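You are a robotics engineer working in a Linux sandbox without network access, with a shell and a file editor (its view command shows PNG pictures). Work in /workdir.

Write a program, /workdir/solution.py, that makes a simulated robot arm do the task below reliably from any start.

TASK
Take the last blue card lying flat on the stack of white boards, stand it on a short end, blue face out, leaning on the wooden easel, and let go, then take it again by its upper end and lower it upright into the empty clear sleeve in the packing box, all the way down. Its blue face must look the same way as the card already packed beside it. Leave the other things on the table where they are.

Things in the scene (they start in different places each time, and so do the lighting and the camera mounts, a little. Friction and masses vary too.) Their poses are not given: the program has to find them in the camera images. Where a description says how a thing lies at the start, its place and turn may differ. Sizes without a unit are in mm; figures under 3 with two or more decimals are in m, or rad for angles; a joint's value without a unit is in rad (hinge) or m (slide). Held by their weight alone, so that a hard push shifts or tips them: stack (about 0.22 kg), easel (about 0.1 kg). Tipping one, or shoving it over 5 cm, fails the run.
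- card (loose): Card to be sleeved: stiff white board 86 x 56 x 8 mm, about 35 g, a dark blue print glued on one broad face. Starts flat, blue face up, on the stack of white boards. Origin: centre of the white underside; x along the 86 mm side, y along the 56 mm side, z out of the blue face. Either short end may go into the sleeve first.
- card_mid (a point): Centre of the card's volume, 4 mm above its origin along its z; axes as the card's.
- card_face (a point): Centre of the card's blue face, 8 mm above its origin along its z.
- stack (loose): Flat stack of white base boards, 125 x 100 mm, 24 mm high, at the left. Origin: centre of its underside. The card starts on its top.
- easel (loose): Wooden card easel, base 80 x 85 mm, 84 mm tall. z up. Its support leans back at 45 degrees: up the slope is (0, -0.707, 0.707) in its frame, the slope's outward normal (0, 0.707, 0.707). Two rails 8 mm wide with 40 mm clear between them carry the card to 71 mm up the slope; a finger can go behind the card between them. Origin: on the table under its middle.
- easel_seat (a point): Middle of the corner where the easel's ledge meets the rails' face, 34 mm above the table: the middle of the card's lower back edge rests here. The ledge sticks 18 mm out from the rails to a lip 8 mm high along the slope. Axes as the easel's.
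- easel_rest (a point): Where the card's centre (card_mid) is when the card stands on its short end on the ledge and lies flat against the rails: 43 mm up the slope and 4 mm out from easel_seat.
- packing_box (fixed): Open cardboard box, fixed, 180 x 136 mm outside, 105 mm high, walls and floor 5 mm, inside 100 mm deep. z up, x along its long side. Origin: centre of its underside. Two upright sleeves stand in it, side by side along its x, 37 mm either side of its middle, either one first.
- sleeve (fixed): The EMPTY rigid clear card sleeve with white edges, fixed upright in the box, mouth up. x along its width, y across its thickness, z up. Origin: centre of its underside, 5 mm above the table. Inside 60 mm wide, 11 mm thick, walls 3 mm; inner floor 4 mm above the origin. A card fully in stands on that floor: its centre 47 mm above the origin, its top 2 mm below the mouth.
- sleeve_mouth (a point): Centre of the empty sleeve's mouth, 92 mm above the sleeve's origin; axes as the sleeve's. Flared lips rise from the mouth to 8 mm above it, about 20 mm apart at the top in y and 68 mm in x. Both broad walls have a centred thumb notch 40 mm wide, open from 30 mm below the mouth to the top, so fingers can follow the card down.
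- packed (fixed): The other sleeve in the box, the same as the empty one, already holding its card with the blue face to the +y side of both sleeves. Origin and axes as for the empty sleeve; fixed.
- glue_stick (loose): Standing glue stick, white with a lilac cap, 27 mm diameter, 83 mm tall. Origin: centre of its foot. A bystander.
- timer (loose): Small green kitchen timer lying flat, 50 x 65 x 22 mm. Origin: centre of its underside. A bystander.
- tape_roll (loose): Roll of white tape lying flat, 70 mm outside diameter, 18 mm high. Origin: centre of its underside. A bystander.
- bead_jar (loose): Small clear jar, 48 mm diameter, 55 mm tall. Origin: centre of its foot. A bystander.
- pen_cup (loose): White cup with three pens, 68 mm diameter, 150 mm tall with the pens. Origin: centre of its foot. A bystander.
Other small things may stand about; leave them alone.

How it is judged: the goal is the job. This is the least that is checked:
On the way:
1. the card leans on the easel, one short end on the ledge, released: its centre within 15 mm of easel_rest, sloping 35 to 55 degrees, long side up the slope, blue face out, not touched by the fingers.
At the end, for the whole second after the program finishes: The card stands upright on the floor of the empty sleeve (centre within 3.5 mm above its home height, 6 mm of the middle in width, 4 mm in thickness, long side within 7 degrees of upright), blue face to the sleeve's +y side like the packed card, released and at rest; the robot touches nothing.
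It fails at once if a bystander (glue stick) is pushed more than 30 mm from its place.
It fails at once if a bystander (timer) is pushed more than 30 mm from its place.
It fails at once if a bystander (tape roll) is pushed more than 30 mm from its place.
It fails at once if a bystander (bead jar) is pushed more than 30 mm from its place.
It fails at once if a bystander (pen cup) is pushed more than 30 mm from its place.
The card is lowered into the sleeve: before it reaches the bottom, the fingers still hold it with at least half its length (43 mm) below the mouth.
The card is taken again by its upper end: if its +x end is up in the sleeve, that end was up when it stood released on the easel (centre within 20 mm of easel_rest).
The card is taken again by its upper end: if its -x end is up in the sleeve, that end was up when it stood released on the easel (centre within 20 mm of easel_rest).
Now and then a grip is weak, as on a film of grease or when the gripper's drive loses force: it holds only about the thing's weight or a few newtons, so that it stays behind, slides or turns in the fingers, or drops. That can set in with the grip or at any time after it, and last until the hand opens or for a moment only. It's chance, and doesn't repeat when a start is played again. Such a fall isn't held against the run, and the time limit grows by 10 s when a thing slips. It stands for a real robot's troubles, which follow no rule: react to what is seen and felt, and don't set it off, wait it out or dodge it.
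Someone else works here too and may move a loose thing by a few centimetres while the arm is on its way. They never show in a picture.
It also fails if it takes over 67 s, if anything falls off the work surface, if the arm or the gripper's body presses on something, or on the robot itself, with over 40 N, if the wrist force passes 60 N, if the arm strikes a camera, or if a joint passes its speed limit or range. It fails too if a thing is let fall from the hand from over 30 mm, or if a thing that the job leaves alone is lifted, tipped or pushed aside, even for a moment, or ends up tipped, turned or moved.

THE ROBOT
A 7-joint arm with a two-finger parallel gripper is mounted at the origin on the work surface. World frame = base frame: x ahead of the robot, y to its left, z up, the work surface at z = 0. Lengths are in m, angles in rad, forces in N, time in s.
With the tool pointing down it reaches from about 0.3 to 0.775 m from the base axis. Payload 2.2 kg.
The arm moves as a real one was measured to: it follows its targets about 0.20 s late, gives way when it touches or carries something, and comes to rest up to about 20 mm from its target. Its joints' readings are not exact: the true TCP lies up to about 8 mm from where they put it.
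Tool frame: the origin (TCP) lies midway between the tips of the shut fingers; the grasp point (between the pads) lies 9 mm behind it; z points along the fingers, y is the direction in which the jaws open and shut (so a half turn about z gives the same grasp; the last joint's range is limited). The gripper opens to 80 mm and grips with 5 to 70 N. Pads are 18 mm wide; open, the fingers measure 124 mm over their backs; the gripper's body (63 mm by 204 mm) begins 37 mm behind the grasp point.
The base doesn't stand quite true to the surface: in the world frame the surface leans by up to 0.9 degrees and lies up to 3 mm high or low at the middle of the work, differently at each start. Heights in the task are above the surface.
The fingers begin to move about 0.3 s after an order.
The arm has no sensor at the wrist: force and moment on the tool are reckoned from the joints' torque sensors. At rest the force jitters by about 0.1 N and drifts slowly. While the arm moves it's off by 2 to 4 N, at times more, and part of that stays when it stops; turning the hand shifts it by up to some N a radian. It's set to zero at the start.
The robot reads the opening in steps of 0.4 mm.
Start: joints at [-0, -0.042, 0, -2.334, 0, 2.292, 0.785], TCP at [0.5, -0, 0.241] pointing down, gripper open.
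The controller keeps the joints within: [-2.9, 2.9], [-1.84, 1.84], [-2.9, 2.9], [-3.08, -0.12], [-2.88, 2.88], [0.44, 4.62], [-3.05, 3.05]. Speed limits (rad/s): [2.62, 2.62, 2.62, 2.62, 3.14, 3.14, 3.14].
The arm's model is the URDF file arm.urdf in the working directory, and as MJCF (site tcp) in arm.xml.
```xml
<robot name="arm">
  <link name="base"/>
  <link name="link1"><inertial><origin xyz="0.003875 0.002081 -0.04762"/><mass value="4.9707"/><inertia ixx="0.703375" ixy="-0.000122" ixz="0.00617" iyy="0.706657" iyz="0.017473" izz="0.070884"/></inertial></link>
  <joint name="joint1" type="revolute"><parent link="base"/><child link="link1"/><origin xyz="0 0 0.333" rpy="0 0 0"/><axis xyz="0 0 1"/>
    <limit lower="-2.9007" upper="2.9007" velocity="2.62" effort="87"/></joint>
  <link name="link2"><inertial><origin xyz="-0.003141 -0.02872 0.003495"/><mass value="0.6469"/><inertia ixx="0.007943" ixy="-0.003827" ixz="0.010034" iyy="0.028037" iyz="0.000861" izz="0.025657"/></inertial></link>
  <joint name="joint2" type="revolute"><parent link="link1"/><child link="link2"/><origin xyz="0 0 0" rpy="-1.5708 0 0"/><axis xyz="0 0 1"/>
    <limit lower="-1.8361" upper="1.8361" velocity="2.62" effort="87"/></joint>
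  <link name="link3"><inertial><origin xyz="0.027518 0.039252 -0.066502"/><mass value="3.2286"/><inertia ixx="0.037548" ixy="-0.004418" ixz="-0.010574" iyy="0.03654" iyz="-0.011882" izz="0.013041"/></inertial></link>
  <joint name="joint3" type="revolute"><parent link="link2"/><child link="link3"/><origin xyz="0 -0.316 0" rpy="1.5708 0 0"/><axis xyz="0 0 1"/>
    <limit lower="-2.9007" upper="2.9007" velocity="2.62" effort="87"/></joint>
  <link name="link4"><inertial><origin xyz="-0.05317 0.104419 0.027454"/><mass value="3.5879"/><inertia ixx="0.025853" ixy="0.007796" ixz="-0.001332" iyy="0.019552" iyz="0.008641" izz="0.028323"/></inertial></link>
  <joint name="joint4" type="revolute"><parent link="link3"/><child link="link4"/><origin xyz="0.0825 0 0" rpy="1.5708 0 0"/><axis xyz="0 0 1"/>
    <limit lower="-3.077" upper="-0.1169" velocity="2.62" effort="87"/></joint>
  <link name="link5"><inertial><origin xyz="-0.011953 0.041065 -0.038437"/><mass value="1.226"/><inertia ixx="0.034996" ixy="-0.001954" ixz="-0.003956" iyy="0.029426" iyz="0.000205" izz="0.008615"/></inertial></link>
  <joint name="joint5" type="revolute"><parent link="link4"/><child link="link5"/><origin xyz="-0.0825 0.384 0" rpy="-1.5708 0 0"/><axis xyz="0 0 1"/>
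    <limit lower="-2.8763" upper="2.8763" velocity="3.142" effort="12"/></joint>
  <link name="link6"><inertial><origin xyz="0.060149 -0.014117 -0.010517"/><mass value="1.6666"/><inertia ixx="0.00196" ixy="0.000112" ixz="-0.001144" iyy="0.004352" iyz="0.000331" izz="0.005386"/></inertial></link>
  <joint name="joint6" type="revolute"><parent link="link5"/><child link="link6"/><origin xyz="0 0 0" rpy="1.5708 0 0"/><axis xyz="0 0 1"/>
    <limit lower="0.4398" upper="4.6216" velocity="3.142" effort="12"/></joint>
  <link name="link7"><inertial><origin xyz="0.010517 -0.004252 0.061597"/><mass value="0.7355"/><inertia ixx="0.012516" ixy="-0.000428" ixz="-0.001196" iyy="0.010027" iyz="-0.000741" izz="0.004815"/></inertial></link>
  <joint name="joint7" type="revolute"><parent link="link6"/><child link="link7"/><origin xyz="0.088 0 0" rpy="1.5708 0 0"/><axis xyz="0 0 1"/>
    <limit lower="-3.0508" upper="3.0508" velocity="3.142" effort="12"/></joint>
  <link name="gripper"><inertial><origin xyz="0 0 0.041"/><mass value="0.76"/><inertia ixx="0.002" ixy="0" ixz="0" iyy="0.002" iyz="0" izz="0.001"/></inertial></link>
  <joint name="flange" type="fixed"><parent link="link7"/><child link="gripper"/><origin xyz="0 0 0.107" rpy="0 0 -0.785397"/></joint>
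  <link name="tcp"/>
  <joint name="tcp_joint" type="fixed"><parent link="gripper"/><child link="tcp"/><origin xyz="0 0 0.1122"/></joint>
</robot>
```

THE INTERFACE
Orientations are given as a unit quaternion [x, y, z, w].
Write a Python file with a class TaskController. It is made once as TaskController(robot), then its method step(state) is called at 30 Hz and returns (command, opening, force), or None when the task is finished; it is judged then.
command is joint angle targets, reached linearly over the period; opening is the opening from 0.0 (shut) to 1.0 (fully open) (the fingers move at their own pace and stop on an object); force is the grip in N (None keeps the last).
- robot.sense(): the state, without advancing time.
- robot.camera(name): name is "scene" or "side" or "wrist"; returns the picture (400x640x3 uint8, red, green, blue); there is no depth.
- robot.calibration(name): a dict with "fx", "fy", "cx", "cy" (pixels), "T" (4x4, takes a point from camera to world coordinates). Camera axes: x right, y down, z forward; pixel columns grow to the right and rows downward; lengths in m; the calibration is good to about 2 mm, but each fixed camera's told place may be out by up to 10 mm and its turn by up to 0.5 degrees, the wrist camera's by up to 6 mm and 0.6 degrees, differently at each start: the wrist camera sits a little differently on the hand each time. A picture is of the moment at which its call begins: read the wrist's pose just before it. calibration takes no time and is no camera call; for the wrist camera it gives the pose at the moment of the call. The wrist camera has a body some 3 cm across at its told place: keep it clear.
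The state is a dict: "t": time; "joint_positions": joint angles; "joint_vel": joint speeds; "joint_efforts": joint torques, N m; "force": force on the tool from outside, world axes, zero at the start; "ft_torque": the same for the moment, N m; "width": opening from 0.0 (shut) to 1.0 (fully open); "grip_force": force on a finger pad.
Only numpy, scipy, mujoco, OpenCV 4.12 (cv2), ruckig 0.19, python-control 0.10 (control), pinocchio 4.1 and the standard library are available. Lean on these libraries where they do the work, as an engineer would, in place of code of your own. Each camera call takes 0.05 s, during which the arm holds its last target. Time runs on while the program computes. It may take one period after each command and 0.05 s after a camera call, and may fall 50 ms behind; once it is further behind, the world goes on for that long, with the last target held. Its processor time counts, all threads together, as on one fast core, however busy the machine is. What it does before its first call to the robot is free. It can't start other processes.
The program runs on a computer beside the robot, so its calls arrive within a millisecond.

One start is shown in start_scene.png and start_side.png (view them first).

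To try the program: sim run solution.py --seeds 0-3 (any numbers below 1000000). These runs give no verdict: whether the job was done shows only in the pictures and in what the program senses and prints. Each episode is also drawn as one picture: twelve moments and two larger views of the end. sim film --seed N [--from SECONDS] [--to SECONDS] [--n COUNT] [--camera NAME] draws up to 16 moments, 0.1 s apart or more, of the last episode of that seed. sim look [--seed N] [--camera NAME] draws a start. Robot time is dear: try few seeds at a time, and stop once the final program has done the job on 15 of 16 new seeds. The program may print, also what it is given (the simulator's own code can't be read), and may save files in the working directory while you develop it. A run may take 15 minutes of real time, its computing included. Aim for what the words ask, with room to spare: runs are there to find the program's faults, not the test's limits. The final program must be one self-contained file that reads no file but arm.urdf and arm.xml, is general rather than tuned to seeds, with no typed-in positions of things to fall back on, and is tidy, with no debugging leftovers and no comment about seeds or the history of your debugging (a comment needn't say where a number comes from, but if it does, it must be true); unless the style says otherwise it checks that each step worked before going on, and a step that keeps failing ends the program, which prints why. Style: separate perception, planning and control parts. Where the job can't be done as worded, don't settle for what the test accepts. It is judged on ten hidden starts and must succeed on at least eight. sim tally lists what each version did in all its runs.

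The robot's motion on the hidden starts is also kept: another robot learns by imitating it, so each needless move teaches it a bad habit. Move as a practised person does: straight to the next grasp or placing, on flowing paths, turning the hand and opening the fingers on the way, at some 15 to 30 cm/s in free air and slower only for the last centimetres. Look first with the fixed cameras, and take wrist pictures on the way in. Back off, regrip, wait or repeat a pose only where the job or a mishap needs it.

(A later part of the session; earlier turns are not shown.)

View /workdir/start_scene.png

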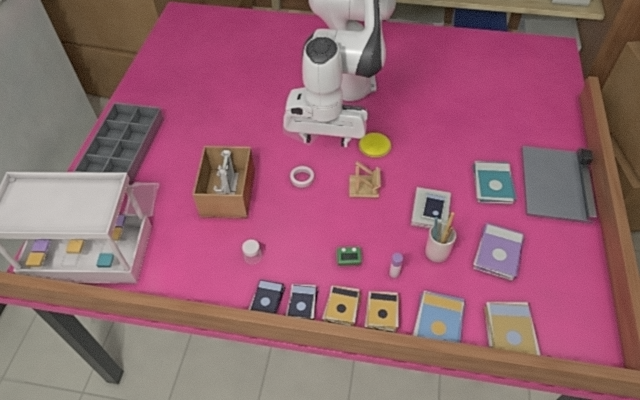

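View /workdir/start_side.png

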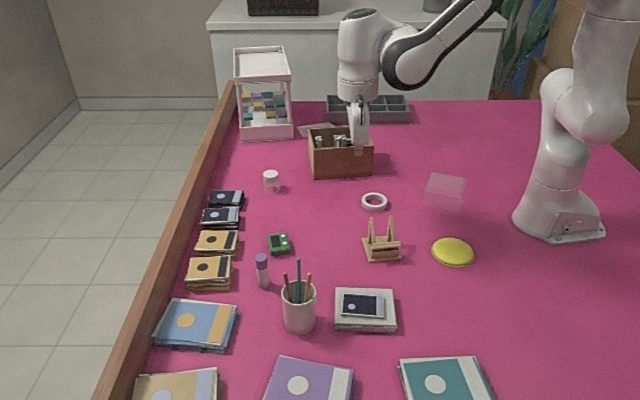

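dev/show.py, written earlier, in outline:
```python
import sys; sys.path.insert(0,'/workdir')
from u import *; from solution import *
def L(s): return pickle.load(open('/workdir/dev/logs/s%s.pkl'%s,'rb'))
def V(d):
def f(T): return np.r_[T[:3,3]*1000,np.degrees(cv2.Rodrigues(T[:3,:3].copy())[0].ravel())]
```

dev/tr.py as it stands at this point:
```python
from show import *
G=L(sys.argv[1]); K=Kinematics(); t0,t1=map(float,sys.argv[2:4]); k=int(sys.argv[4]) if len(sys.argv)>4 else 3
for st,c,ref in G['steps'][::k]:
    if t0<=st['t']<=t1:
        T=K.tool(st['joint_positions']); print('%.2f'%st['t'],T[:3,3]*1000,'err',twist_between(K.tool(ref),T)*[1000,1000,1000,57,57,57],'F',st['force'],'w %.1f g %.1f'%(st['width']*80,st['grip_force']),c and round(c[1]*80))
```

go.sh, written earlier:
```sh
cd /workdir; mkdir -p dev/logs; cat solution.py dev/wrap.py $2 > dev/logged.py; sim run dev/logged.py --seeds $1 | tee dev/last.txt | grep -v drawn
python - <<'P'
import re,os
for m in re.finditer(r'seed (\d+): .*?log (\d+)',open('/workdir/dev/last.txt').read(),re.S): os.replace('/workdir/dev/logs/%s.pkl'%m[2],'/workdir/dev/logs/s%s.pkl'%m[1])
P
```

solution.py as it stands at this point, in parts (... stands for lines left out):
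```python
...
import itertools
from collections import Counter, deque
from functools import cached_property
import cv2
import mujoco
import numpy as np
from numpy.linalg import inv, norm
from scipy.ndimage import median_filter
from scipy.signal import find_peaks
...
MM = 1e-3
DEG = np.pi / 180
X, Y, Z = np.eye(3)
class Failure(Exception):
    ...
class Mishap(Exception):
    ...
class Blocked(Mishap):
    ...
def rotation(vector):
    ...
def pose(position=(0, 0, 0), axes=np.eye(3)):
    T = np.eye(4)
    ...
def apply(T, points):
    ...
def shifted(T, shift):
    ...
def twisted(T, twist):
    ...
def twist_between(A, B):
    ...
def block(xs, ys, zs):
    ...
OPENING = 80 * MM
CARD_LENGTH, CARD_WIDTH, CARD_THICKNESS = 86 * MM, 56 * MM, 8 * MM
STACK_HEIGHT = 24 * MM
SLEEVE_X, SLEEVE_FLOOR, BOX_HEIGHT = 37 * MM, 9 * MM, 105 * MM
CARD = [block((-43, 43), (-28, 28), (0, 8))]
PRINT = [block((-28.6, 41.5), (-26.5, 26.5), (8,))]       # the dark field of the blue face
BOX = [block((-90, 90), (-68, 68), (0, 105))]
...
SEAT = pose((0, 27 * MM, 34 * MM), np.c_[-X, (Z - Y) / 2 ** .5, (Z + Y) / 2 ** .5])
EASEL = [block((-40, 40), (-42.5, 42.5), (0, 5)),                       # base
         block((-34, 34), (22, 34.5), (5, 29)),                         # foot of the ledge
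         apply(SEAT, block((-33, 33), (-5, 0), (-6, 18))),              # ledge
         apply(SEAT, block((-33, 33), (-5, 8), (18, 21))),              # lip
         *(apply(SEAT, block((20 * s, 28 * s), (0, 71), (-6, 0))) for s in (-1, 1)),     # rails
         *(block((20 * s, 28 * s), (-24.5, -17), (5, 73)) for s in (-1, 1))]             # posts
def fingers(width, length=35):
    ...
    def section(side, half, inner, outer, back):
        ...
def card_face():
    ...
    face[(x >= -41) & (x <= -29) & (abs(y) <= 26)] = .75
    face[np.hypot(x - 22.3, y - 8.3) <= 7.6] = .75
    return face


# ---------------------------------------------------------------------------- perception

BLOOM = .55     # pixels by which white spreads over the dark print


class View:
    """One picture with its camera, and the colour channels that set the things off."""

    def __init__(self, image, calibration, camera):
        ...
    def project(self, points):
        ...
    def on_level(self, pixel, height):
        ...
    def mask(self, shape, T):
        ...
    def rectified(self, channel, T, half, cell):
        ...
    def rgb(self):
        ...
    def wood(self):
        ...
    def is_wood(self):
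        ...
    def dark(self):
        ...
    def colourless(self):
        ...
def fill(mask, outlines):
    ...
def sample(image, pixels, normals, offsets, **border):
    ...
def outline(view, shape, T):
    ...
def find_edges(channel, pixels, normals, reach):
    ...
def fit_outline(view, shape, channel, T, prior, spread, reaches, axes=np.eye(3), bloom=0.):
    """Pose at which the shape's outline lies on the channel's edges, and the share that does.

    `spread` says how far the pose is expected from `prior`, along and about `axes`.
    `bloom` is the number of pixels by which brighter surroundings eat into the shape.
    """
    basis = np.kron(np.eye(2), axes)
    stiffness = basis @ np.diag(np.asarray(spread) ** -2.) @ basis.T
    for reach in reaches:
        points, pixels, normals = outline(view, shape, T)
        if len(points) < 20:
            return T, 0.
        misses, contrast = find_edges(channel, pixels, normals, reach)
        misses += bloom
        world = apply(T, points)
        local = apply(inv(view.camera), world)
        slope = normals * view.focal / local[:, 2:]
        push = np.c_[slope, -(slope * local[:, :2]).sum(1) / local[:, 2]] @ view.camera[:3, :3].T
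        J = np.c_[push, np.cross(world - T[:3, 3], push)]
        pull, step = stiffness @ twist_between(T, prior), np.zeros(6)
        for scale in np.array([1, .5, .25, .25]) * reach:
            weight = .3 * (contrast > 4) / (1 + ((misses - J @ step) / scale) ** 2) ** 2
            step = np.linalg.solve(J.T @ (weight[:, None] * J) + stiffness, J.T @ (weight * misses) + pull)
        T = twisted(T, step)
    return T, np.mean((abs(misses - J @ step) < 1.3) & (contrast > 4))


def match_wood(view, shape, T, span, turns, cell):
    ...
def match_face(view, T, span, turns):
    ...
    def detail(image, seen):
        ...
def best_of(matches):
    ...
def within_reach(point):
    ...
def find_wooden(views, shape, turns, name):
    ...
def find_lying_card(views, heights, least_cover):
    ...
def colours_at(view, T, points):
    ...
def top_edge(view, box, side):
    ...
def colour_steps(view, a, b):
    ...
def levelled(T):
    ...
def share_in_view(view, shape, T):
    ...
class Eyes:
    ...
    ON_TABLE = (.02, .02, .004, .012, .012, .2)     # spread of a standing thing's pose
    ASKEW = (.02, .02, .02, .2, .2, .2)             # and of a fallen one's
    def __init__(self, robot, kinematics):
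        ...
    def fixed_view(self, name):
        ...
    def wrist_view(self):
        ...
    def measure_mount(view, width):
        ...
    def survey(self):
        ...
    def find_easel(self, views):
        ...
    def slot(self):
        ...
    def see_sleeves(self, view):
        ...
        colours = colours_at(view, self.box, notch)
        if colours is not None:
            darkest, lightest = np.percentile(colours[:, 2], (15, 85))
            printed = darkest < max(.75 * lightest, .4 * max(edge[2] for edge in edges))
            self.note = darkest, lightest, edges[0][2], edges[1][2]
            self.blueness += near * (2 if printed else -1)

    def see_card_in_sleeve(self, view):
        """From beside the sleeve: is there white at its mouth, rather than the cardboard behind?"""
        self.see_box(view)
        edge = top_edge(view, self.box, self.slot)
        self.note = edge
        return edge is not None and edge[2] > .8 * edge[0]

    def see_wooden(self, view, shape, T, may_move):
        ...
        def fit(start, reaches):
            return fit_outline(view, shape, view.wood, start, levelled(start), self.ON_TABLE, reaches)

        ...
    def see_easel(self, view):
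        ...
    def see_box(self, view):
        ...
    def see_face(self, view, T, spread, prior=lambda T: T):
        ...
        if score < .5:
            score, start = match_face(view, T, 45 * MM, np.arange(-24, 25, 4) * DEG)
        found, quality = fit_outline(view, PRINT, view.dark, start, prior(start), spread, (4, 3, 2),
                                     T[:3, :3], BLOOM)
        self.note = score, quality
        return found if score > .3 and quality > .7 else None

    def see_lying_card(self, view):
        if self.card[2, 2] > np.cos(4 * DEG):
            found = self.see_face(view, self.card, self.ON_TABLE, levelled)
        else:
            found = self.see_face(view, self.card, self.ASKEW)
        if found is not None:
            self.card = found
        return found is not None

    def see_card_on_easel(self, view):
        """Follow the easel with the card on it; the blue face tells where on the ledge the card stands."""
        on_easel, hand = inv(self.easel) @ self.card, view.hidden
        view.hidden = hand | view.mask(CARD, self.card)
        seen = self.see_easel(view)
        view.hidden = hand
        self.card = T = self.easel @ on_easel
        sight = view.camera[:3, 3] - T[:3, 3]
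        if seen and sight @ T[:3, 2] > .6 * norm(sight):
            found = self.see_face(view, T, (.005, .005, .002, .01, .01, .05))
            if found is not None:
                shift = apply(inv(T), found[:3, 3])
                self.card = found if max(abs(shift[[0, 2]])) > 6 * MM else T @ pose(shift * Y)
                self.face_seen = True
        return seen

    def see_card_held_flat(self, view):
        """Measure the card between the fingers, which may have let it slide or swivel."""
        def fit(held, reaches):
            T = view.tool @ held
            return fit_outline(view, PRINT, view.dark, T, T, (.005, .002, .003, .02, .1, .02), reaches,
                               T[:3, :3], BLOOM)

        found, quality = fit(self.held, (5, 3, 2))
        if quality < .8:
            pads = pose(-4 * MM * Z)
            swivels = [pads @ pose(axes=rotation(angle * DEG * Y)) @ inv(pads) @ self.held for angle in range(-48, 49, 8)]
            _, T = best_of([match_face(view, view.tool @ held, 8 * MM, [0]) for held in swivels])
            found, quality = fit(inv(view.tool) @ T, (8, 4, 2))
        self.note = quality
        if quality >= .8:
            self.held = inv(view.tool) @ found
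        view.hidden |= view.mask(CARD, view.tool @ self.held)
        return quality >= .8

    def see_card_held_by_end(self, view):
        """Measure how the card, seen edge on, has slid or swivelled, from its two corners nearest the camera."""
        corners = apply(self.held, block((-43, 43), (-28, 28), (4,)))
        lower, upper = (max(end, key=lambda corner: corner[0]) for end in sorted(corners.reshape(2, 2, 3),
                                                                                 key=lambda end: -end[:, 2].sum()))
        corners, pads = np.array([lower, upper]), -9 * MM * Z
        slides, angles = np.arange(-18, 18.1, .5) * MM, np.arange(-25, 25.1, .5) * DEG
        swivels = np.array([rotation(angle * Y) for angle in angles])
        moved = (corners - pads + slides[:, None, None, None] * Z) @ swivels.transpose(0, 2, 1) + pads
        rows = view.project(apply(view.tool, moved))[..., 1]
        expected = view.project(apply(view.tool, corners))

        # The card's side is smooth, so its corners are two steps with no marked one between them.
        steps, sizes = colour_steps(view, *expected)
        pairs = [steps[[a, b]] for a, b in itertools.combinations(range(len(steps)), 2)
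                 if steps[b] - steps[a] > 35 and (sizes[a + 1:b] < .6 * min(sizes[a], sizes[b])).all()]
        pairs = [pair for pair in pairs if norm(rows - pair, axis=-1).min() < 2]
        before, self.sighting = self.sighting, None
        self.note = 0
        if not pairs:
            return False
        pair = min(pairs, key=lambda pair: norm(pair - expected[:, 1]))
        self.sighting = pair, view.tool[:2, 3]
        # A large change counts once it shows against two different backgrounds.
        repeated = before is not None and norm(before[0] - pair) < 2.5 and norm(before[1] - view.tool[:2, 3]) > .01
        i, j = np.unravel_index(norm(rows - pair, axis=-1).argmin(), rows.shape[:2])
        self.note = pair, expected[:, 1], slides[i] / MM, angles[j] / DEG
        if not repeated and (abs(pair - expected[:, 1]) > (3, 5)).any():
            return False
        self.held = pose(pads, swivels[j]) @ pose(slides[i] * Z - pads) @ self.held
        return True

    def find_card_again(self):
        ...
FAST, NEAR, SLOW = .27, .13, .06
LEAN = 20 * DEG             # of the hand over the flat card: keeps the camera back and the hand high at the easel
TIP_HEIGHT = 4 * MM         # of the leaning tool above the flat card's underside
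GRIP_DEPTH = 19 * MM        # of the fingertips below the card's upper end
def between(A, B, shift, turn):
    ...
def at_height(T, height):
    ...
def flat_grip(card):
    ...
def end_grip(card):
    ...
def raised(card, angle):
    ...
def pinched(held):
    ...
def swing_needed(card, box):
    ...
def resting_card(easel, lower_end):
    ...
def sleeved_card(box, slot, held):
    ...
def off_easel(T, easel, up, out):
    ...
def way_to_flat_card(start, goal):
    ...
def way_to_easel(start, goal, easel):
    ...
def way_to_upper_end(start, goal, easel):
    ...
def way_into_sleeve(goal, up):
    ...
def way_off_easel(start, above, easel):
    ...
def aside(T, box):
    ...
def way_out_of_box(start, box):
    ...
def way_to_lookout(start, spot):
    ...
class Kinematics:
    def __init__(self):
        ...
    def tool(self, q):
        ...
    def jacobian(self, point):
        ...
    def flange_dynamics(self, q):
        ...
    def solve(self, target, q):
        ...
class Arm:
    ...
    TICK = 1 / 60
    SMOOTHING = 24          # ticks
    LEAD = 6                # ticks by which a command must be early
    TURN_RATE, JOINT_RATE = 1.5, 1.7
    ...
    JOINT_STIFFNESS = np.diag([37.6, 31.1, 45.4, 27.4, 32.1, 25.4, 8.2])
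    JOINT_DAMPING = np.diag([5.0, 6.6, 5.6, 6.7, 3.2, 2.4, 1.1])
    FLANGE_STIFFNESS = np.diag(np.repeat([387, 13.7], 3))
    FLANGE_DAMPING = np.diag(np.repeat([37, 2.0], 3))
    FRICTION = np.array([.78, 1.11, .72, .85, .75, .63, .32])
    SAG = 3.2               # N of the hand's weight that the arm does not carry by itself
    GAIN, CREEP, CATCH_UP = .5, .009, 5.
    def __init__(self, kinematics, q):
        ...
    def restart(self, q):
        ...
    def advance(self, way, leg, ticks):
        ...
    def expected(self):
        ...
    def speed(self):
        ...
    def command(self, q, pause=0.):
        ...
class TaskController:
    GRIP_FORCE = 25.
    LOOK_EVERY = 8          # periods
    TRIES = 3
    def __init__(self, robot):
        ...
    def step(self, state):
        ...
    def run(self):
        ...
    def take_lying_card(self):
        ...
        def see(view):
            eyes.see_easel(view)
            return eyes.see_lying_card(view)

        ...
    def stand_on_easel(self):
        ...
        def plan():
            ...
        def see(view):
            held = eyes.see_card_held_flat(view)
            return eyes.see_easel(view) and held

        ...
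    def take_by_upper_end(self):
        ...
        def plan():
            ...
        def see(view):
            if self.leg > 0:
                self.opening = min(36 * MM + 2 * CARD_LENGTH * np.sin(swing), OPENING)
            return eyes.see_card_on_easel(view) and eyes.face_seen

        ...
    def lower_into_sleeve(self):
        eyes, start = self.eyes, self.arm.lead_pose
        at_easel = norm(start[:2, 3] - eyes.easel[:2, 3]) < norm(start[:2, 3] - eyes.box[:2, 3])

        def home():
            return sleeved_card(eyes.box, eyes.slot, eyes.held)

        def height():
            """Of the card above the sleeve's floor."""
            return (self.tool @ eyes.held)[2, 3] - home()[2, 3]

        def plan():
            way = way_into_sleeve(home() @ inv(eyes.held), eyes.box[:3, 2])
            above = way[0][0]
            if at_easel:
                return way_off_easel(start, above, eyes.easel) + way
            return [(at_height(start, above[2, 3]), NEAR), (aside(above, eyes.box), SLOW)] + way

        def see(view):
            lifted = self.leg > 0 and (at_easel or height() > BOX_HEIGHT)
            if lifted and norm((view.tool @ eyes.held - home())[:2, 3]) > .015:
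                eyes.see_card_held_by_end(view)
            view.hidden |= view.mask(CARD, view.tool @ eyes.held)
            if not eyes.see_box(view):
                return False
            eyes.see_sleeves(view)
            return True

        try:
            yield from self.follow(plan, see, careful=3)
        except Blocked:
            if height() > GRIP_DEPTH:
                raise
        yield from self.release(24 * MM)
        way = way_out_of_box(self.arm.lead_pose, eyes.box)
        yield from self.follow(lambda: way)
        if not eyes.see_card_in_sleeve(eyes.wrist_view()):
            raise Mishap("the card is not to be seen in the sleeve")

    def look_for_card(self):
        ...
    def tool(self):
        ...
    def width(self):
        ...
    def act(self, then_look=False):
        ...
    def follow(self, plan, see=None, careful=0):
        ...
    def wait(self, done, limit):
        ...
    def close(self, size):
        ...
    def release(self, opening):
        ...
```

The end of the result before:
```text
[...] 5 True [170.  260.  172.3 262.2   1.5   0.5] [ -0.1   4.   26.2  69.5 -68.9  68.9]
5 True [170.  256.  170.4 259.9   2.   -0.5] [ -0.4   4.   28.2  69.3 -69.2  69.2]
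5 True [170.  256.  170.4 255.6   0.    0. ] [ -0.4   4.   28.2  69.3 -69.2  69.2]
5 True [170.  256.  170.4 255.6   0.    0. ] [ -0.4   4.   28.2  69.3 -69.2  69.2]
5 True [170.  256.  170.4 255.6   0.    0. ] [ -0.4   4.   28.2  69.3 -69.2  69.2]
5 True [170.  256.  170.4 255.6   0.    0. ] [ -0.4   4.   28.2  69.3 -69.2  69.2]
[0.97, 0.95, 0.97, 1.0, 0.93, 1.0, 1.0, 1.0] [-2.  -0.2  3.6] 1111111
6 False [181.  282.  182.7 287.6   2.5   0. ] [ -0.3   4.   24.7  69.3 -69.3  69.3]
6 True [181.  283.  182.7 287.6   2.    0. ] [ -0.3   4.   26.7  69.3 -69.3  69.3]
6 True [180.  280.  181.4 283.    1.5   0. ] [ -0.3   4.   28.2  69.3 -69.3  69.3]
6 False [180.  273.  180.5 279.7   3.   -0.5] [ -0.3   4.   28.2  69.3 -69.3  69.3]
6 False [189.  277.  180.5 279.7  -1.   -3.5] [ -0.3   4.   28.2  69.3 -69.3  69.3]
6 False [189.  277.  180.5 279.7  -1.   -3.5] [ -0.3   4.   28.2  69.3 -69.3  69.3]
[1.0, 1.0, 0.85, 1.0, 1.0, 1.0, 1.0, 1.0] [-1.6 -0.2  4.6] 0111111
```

```bash
cd /workdir; python - <<'E'
s=open('solution.py').read()
def rep(a,b):
    global s
    assert a in s,a
    s=s.replace(a,b)
rep("""        if not repeated and (abs(pair - expected[:, 1]) > (3, 5)).any():
            return False
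        self.held = pose(pads, swivels[j]) @ pose(slides[i] * Z - pads) @ self.held
        return True
""","""        if (abs(pair - expected[:, 1]) <= (4, 8)).all():
            return True
        if repeated:
            self.held = pose(pads, swivels[j]) @ pose(slides[i] * Z - pads) @ self.held
        return repeated
""")
rep("norm(before[0] - pair) < 2.5 and","(abs(before[0] - pair) <= (2, 4)).all() and")
rep("levelled(start), self.ON_TABLE, reaches)","levelled(start), self.ON_TABLE, reaches,\n                               bloom=WOOD_BLOOM)")
rep("BLOOM = .55     # pixels by which white spreads over the dark print","BLOOM, WOOD_BLOOM = .55, -.45       # pixels by which the dark print looks smaller, and wood larger")
rep("is the number of pixels by which brighter surroundings eat into the shape","is the number of pixels by which the outline looks drawn in")
open('solution.py','w').write(s)
E
cat > dev/sum.py <<'E'
from show import *
K=Kinematics()
for s in sys.argv[1:]:
    G=L(s); C=G['calls']; S=G['steps']
    def seq(n): return ''.join('1' if c['r'] else '.' if c['note'] is None else '0' for c in C if c['n']==n)
    g=np.array([st['grip_force'] for st,c,r in S]); w=np.array([st['width']*80 for st,c,r in S]); o=np.array([c[1] if c else 1 for st,c,r in S])
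    weak=[(round(S[i][0]['t'],1),round(g[i],1)) for i in range(12,len(S)) if o[i]==0 and np.ptp(w[i-4:i+1])<.5 and w[i]<60 and g[i]<20 and (o[i-12:i]==0).all() and (abs(w[i]-55)<2 or w[i]<10)]
    rel=[i for i in range(1,len(S)) if o[i-1]==0 and o[i]>0]; i=min(rel[-1]+8,len(S)-1)
    e=twist_between(K.tool(S[i][2]),K.tool(S[i][0]['joint_positions']))[:3]*1000
    fin=[c for c in C if c['n']=='see_card_in_sleeve']; he=[c for c in C if c['n']=='see_card_held_by_end' and c['r']]
    print(s,'lying',seq('see_lying_card'),'flat',seq('see_card_held_flat'),'oneasel',seq('see_card_on_easel'),'end',seq('see_card_held_by_end'),he and np.hstack(he[-1]['note'][2:]),'box',seq('see_box'),'| emp %.1f blue %d'%(C[-1]['emptiness'],C[-1]['blueness']),'seat',e,'final',fin and fin[-1]['note'],'weak',weak[:1],len(weak))
E
bash dev/go.sh 7-18; python dev/sum.py $(seq 7 18)
```

```text
seed 7: ran (15.12 s, 0.54 s of it while the program computed)
  peaks (forces smoothed over 0.04 s; joint_speed as a share of its limit): {'wrist_N': 8.41, 'joint_speed': 0.6}
  printed:
    Done at 13.7 s: the card is in the sleeve.
    log 55043
seed 8: ran (15.74 s, 0.47 s of it while the program computed)
  peaks (forces smoothed over 0.04 s; joint_speed as a share of its limit): {'wrist_N': 5.88, 'joint_speed': 0.6}; upsets: ['easel was moved 16 mm at 1.3 s']
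  printed:
    Done at 14.3 s: the card is in the sleeve.
    log 29394
seed 9: ran (15.36 s, 0.51 s of it while the program computed)
  peaks (forces smoothed over 0.04 s; joint_speed as a share of its limit): {'wrist_N': 5.06, 'joint_speed': 0.55}; upsets: ['easel was moved 22 mm at 1.1 s']
  printed:
    Done at 13.9 s: the card is in the sleeve.
    log 84760
seed 10: ran (15.22 s, 0.53 s of it while the program computed)
  peaks (forces smoothed over 0.04 s; joint_speed as a share of its limit): {'wrist_N': 5.77, 'joint_speed': 0.6}
  printed:
    Done at 13.8 s: the card is in the sleeve.
    log 67703
seed 11: ran (16.15 s, 0.55 s of it while the program computed)
  peaks (forces smoothed over 0.04 s; joint_speed as a share of its limit): {'wrist_N': 3.77, 'joint_speed': 0.6}
  printed:
    Done at 14.8 s: the card is in the sleeve.
    log 76918
seed 12: ran (18.0 s, 0.55 s of it while the program computed)
  peaks (forces smoothed over 0.04 s; joint_speed as a share of its limit): {'wrist_N': 7.84, 'joint_speed': 0.6}
  printed:
    At 6.7 s: something is in the way.
    Done at 16.6 s: the card is in the sleeve.
    log 43064
seed 13: ran (16.01 s, 0.38 s of it while the program computed)
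  peaks (forces smoothed over 0.04 s; joint_speed as a share of its limit): {'wrist_N': 6.44, 'joint_speed': 0.6}; upsets: ['easel was moved 32 mm at 0.8 s']
  printed:
    Done at 14.6 s: the card is in the sleeve.
    log 41092
seed 14: ran (16.96 s, 0.44 s of it while the program computed)
  peaks (forces smoothed over 0.04 s; joint_speed as a share of its limit): {'wrist_N': 4.93, 'joint_speed': 0.59}
  printed:
    Done at 15.6 s: the card is in the sleeve.
    log 99668
seed 15: ran (16.02 s, 0.36 s of it while the program computed)
  peaks (forces smoothed over 0.04 s; joint_speed as a share of its limit): {'wrist_N': 5.14, 'joint_speed': 0.6}
  printed:
    Done at 14.7 s: the card is in the sleeve.
    log 82764
seed 16: ran (15.28 s, 0.6 s of it while the program computed)
  peaks (forces smoothed over 0.04 s; joint_speed as a share of its limit): {'wrist_N': 5.73, 'joint_speed': 0.6}; upsets: ['easel was moved 20 mm at 0.9 s']
  printed:
    Done at 13.9 s: the card is in the sleeve.
    log 92730
seed 17: ran (15.52 s, 0.67 s of it while the program computed)
  peaks (forces smoothed over 0.04 s; joint_speed as a share of its limit): {'wrist_N': 6.03, 'joint_speed': 0.6}
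  printed:
    Done at 14.1 s: the card is in the sleeve.
    log 17470
seed 18: ran (15.71 s, 0.46 s of it while the program computed)
  peaks (forces smoothed over 0.04 s; joint_speed as a share of its limit): {'wrist_N': 6.69, 'joint_speed': 0.6}; upsets: ['easel was moved 35 mm at 1.1 s']
  printed:
    Done at 14.4 s: the card is in the sleeve.
    log 83118
12 run
7 lying 1111111 flat 11111111 oneasel 11111111 end 0111 [0. 0.] box ..011111111 | emp -2.1 blue 4 seat [ 0.3 -0.2  0.2] final [191.6 189.6 188.8] weak [(9.5, np.float64(5.9))] 2
8 lying 1111111 flat 1111111 oneasel 11111111 end 011111 [1.5 0. ] box ....111111111 | emp 3.0 blue 4 seat [ 0.1 -0.4  2.6] final [244.9 240.5 236.6] weak [] 0
9 lying 1011111 flat 1111111 oneasel 11111111 end 01111 [0. 0.] box ...011111111 | emp 2.4 blue 4 seat [-0.2  0.6 -0.9] final [179.6 174.7 172.7] weak [] 0
10 lying 1111111 flat 1111111 oneasel 11111111 end 11111 [3. 0.] box ...111111111 | emp -2.0 blue 4 seat [ 0.4 -0.9  2.3] final [215.4 206.4 198.1] weak [] 0
11 lying 0001111 flat 111111111 oneasel 11111111 end 01110 [2. 0.] box ...0111111111 | emp -2.3 blue 2 seat [-0.5  0.5 -0.9] final [210.7 206.  198.8] weak [(9.9, np.float64(17.3))] 91
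12 lying 0111111 flat 11111111111111 oneasel 11111111 end 101110 [2.  0.5] box ....111111111 | emp -2.9 blue 2 seat [0.4 0.1 2.3] final [242.7 238.9 234.3] weak [] 0
13 lying ..111111 flat 111111111 oneasel 11111111 end 11111 [3.5 0. ] box ...111111111 | emp 2.2 blue 4 seat [-0.  -0.9  2. ] final [157.9 150.7 148.6] weak [] 0
14 lying 111111 flat 11111111111111 oneasel 00111111 end 01111 [0. 0.] box ...011111111 | emp 2.3 blue 4 seat [-0.2  0.1 -0.7] final [205.4 201.3 199. ] weak [(11.1, np.float64(18.0))] 82
15 lying 1111111 flat 1111111111 oneasel 00111111 end 10111 [2.  0.5] box ...010111111 | emp -2.0 blue 2 seat [ 0.5 -0.3  0.2] final [222.9 219.3 219.1] weak [] 0
16 lying 1111111 flat 1111111 oneasel 11111111 end 01111 [-1.   0.5] box ...111111111 | emp 2.6 blue 4 seat [-0.6  0.1 -0.4] final [234.5 229.6 226.4] weak [] 0
17 lying 1111111 flat 11111111 oneasel 11111111 end 1111 [3. 1.] box ..111111111 | emp -2.4 blue 2 seat [ 0.1 -0.3  2.7] final [199.2 197.2 194.6] weak [] 0
18 lying 1111111 flat 111111111 oneasel 11111111 end 11111 [3. 0.] box ...011111111 | emp -3.5 blue 1 seat [-0.9 -0.3  0.9] final [231.9 220.9 220. ] weak [] 0
```

```bash
cd /workdir; cat > dev/ends.py <<'E'
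import re,cv2,numpy as np
ims=[]
for s,p in re.findall(r'seed (\d+) drawn, picture: (\S+)',open('/workdir/dev/last.txt').read()):
    im=cv2.imread(p)[675:]; im=cv2.resize(im,None,fx=.53,fy=.53,interpolation=cv2.INTER_AREA); cv2.putText(im,s,(5,40),0,.9,(0,255,255),2); ims.append(im)
while len(ims)%3: ims.append(ims[0]*0)
cv2.imwrite('/workdir/dev/a.png',np.vstack([np.hstack(ims[i:i+3]) for i in range(0,len(ims),3)]))
E
python dev/ends.py; python dev/tr.py 12 5.5 7.2 2;  python dev/tr.py 11 9.6 10.5 2; python dev/show.py 18 10 12 | grep sleeves; python dev/show.py 14 3 9
```

View /workdir/dev/a.png

View /workdir/dev/v.png

```text
5.53 [553.5 141.9 115.3] err [-4.6  5.8  1.5  1.1 -1.1 -2.6] F [ 0.5 -0.6  0. ] w 55.1 g 25.0 0
5.65 [563.9 128.8 110.3] err [ 0.8 -0.9  0.4 -0.2  0.4  0.9] F [ 0.7 -0.1 -1. ] w 55.1 g 25.0 0
5.72 [566.8 124.3 104.7] err [ 1.1 -1.1  0.8 -0.1  0.4  0.7] F [ 0.5 -0.   0.9] w 55.1 g 25.0 0
5.78 [567.7 122.1  97.3] err [ 0.9 -0.7  0.4  0.   0.2  0.3] F [-0.4 -1.9  0.4] w 55.1 g 25.0 0
5.85 [567.6 121.5  90.2] err [ 0.1 -0.6  3.4  0.1 -0.  -0.1] F [ 0.5 -0.9  0.6] w 55.1 g 25.0 0
5.97 [567.3 123.4  81.4] err [-0.3  0.1 -1.3  0.1 -0.1 -0.1] F [ 1.1 -0.1  0.9] w 55.1 g 25.0 0
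6.03 [567.2 125.5  78.2] err [-0.3  0.3 -1.   0.1 -0.  -0.1] F [ 0.8 -0.8  0.7] w 55.1 g 25.0 0
6.10 [567.2 127.5  75.6] err [-0.2  0.4 -0.5  0.1 -0.  -0.1] F [ 0.8 -1.1  1.7] w 55.1 g 25.0 0
6.17 [567.2 129.1  73.6] err [ 0.1 -0.4  0.8  0.2  0.  -0. ] F [-1.3 -0.6  0.8] w 55.1 g 25.0 0
6.28 [566.9 130.3  72. ] err [ 0.   0.2 -0.1  0.1 -0.1 -0.1] F [-0.5 -1.7  0.1] w 55.1 g 25.0 0
6.35 [566.8 129.8  71.7] err [ 0.  -0.3  0.   0.2 -0.1 -0.1] F [ 0.  -1.7  0.7] w 55.1 g 25.0 0
6.42 [566.8 128.7  70.9] err [ 0.2 -1.2  0.3  0.2 -0.1 -0.1] F [ 0.8 -1.3  1.4] w 55.1 g 25.0 0
6.48 [567.1 128.4  70.5] err [ 0.7 -0.9  1.9  1.5 -0.2  0. ] F [-2.4 -0.3  5.4] w 55.1 g 25.0 0
6.60 [567.4 130.2  72.7] err [ 1.   1.1  4.6 -0.2 -0.3 -0. ] F [-0.4 -1.   2.3] w 55.1 g 25.0 0
6.67 [567.3 131.1  73.1] err [ 0.9  1.9  5.4 -0.2 -0.4 -0. ] F [-0.3 -1.9  4.7] w 55.1 g 25.0 0
6.73 [567.4 130.8  72.8] err [0. 0. 0. 0. 0. 0.] F [-0.6 -0.4  7.4] w 55.1 g 25.0 0
6.80 [567.6 130.6  72.8] err [ 0.2 -0.2 -0.  -1.2  0.1 -0.4] F [-0.5 -0.1  8.3] w 55.1 g 25.0 0
6.87 [568.3 132.5  73.9] err [ 0.9  1.7 -0.1 -1.4  0.1 -0.4] F [-1.8 -2.1  3.7] w 55.1 g 25.0 0
6.98 [569.1 134.6  77.8] err [ 1.7  3.8  0.1  0.  -0.2  0.1] F [1.  0.6 0.3] w 55.1 g 25.0 0
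7.05 [568.8 132.6  83.6] err [ 1.3  1.8 -1.6  0.4 -0.1  0. ] F [ 0.5  0.3 -1.2] w 55.1 g 25.0 0
7.12 [568.5 129.9  93.3] err [ 1.  -0.9 -2.3  0.4  0.  -0.1] F [-0.6 -1.2 -1.2] w 55.1 g 25.0 0
7.18 [568.3 128.2 104. ] err [ 1.  -2.5 -5.8  0.5 -0.1  0.2] F [ 0.2 -1.2  2.1] w 55.1 g 25.0 0
9.63 [508.8   2.7  69.6] err [-0.5  0.3 -0.2 -0.   0.1  0.1] F [-1.3 -2.  -1.5] w 17.0 g 0.0 0
9.70 [508.8   2.7  69.6] err [-0.5  0.3 -0.2 -0.   0.1  0.1] F [-1.3 -1.8 -0.9] w 10.4 g 0.0 0
9.77 [509.3   3.   70.3] err [-0.1  0.6  0.5  0.   0.   0.1] F [-0.3 -1.6 -0.1] w 7.7 g 25.0 0
9.83 [509.4   2.8  70.3] err [0.1 0.5 0.5 0.  0.  0.1] F [-1.1 -1.6 -1.1] w 7.7 g 25.0 0
9.95 [509.4   1.8  71. ] err [ 0.1  0.  -0.5 -0.1  0.   0. ] F [-2.  -2.1 -2.1] w 7.7 g 17.3 0
10.02 [509.2   0.   73.3] err [ 0.1 -0.4 -2.  -0.2  0.  -0. ] F [-0.8 -1.  -1.9] w 7.7 g 12.5 0
10.08 [508.8  -2.6  78.6] err [-0.2 -0.7 -3.1 -0.3  0.1  0. ] F [ 0.3 -1.5 -3.8] w 7.7 g 12.2 0
10.15 [508.7  -6.9  87.5] err [-0.1 -1.3 -3.3 -0.2  0.1  0.1] F [-0.1 -2.6 -2.8] w 7.7 g 12.2 0
10.27 [510.3 -18.2 110.9] err [ 0.8 -2.4 -2.  -0.5  0.1  0.3] F [ 0.7 -3.7 -3.6] w 7.7 g 12.2 0
10.33 [512.9 -23.8 128.7] err [ 2.5 -0.6  0.3 -0.2 -0.2 -0.1] F [ 0.2  0.5 -1. ] w 7.7 g 12.2 0
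10.40 [514.1 -30.4 145.5] err [ 2.6  0.7  1.3 -0.2 -0.2  0.1] F [ 0.7 -1.  -0.5] w 7.7 g 12.2 0
10.47 [514.8 -39.2 159.6] err [ 1.9  1.2  1.4 -0.3 -0.2  0.2] F [0.3 0.9 0.6] w 7.7 g 12.2 0
11.19 see_sleeves           0 [ 594.4 -275.2    2.3   -0.1    0.2  -16.8] [36.65, 76.37, 36.82, 185.09] 0.000 [ 574. -126.  201.]
11.51 see_sleeves           0 [ 597.  -274.7    4.3   -0.7   -1.1  -16.6] [106.99, 118.42, 127.45, 197.99] 0.004 [ 567. -215.  195.]
11.82 see_sleeves           0 [ 596.  -272.7    2.    -0.7   -1.   -16.6] None 0.000 [ 560. -264.  188.]
3.31 see_card_held_flat    1 [  -2.5    0.2    4.5 -177.5   -0.1  -30. ] [1.0] 0.002 [511. 207.  28.]
3.31 see_easel             1 [499.   71.1  -1.3   0.   -0.   -7.6] [0.73] 0.020 [511. 207.  28.]
3.62 see_card_held_flat    1 [ -2.5   0.2   4.6 177.5   0.1  30. ] [1.0] 0.002 [510. 207.  57.]
3.62 see_easel             1 [499.6  70.4  -2.1   0.   -0.2  -7.8] [0.89] 0.008 [510. 207.  57.]
3.94 see_card_held_flat    1 [ -2.5   0.2   4.5 177.4   0.   30.2] [1.0] 0.004 [509. 176.  94.]
3.94 see_easel             1 [501.1  68.7  -0.7   0.2  -0.7  -8.9] [0.93] 0.004 [509. 176.  94.]
4.26 see_card_held_flat    1 [ -2.4   0.1   4.5 177.3  -0.   30.2] [1.0] 0.002 [505. 138. 122.]
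4.58 see_card_held_flat    1 [ -2.2   0.1   4.5 177.5   0.   29.4] [1.0] 0.005 [501.  87. 113.]
4.58 see_easel             1 [504.6  66.3   1.5  -0.1  -0.9  -7.8] [0.78] 0.004 [501.  87. 113.]
4.89 see_card_held_flat    1 [  -2.2    0.1    4.4 -177.5   -0.   -29.7] [1.0] 0.003 [501.  61.  92.]
4.89 see_easel             1 [504.3  66.6   1.2  -0.9  -1.4  -7.7] [0.9] 0.004 [501.  61.  92.]
5.21 see_card_held_flat    1 [ -5.2   0.1   3.4 177.4   0.1  29.3] [1.0] 0.023 [503.  67.  73.]
5.21 see_easel             1 [503.4  66.8   0.8  -0.6  -1.1  -8.3] [0.85] 0.007 [503.  67.  73.]
5.53 see_card_held_flat    1 [ -9.7   0.1   2.  177.5   0.1  28.4] [1.0] 0.023 [503.  69.  69.]
5.53 see_easel             1 [503.4  67.6   0.8  -0.7  -1.1  -8.2] [0.86] 0.004 [503.  69.  69.]
5.84 see_card_held_flat    1 [-10.2   0.1   1.8 177.6   0.1  27.9] [1.0] 0.003 [504.  71.  68.]
5.84 see_easel             1 [504.4  70.9   0.8  -0.8  -1.1  -8.2] [0.85] 0.008 [504.  71.  68.]
6.16 see_card_held_flat    1 [-10.2   0.1   1.8 177.5   0.1  27.4] [1.0] 0.004 [505.  75.  68.]
6.16 see_easel             1 [505.8  75.    0.8  -0.7  -1.1  -8.3] [0.83] 0.008 [505.  75.  68.]
6.47 see_card_held_flat    1 [-10.4   0.1   1.8 177.4   0.1  27.1] [1.0] 0.004 [506.  79.  68.]
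6.47 see_easel             1 [507.1  78.5   0.8  -0.7  -1.2  -8.4] [0.82] 0.004 [506.  79.  68.]
6.79 see_card_held_flat    1 [-10.4   0.1   1.8 177.3   0.   27. ] [1.0] 0.003 [508.  83.  68.]
6.79 see_easel             1 [508.7  82.6   0.7  -0.5  -1.2  -8.5] [0.83] 0.008 [508.  83.  68.]
7.11 see_card_held_flat    1 [-10.4   0.1   1.8 177.2   0.   27. ] [1.0] 0.007 [509.  87.  68.]
7.11 see_easel             1 [510.1  86.2   0.8  -0.6  -1.1  -8.7] [0.82] 0.008 [509.  87.  68.]
7.42 see_card_held_flat    1 [-10.3   0.1   1.8 176.9  -0.   27.1] [1.0] 0.003 [511.  91.  68.]
7.42 see_easel             0 [510.1  86.2   0.8  -0.6  -1.1  -8.7] [0.69] 0.020 [511.  91.  68.]
8.01 see_easel             0 [510.1  86.2   0.8  -0.6  -1.1  -8.7] [0.62] 0.019 [509.  93.  64.]
8.01 see_card_on_easel     0 [508.3  83.6  65.2 -33.   36.6  76.2] [0.62] 0.019 [509.  93.  64.]
8.32 see_easel             0 [510.1  86.2   0.8  -0.6  -1.1  -8.7] [0.65] 0.020 [512. 103.  83.]
8.32 see_card_on_easel     0 [508.3  83.6  65.2 -33.   36.6  76.2] [0.65] 0.020 [512. 103.  83.]
8.64 see_easel             1 [512.   89.    0.4  -0.5  -1.1  -9.3] [0.85] 0.006 [510.  93. 100.]
8.64 see_card_on_easel     1 [509.8  86.4  64.8 -32.7  36.8  75.7] [0.62, 0.79] 0.013 [510.  93. 100.]
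8.96 see_easel             1 [509.5  87.6   0.4  -0.7  -0.3 -10.7] [0.86] 0.009 [508.  84. 115.]
8.96 see_card_on_easel     1 [506.7  85.4  64.8 -31.7  37.7  74.7] [0.6, 1.0] 0.013 [508.  84. 115.]
```

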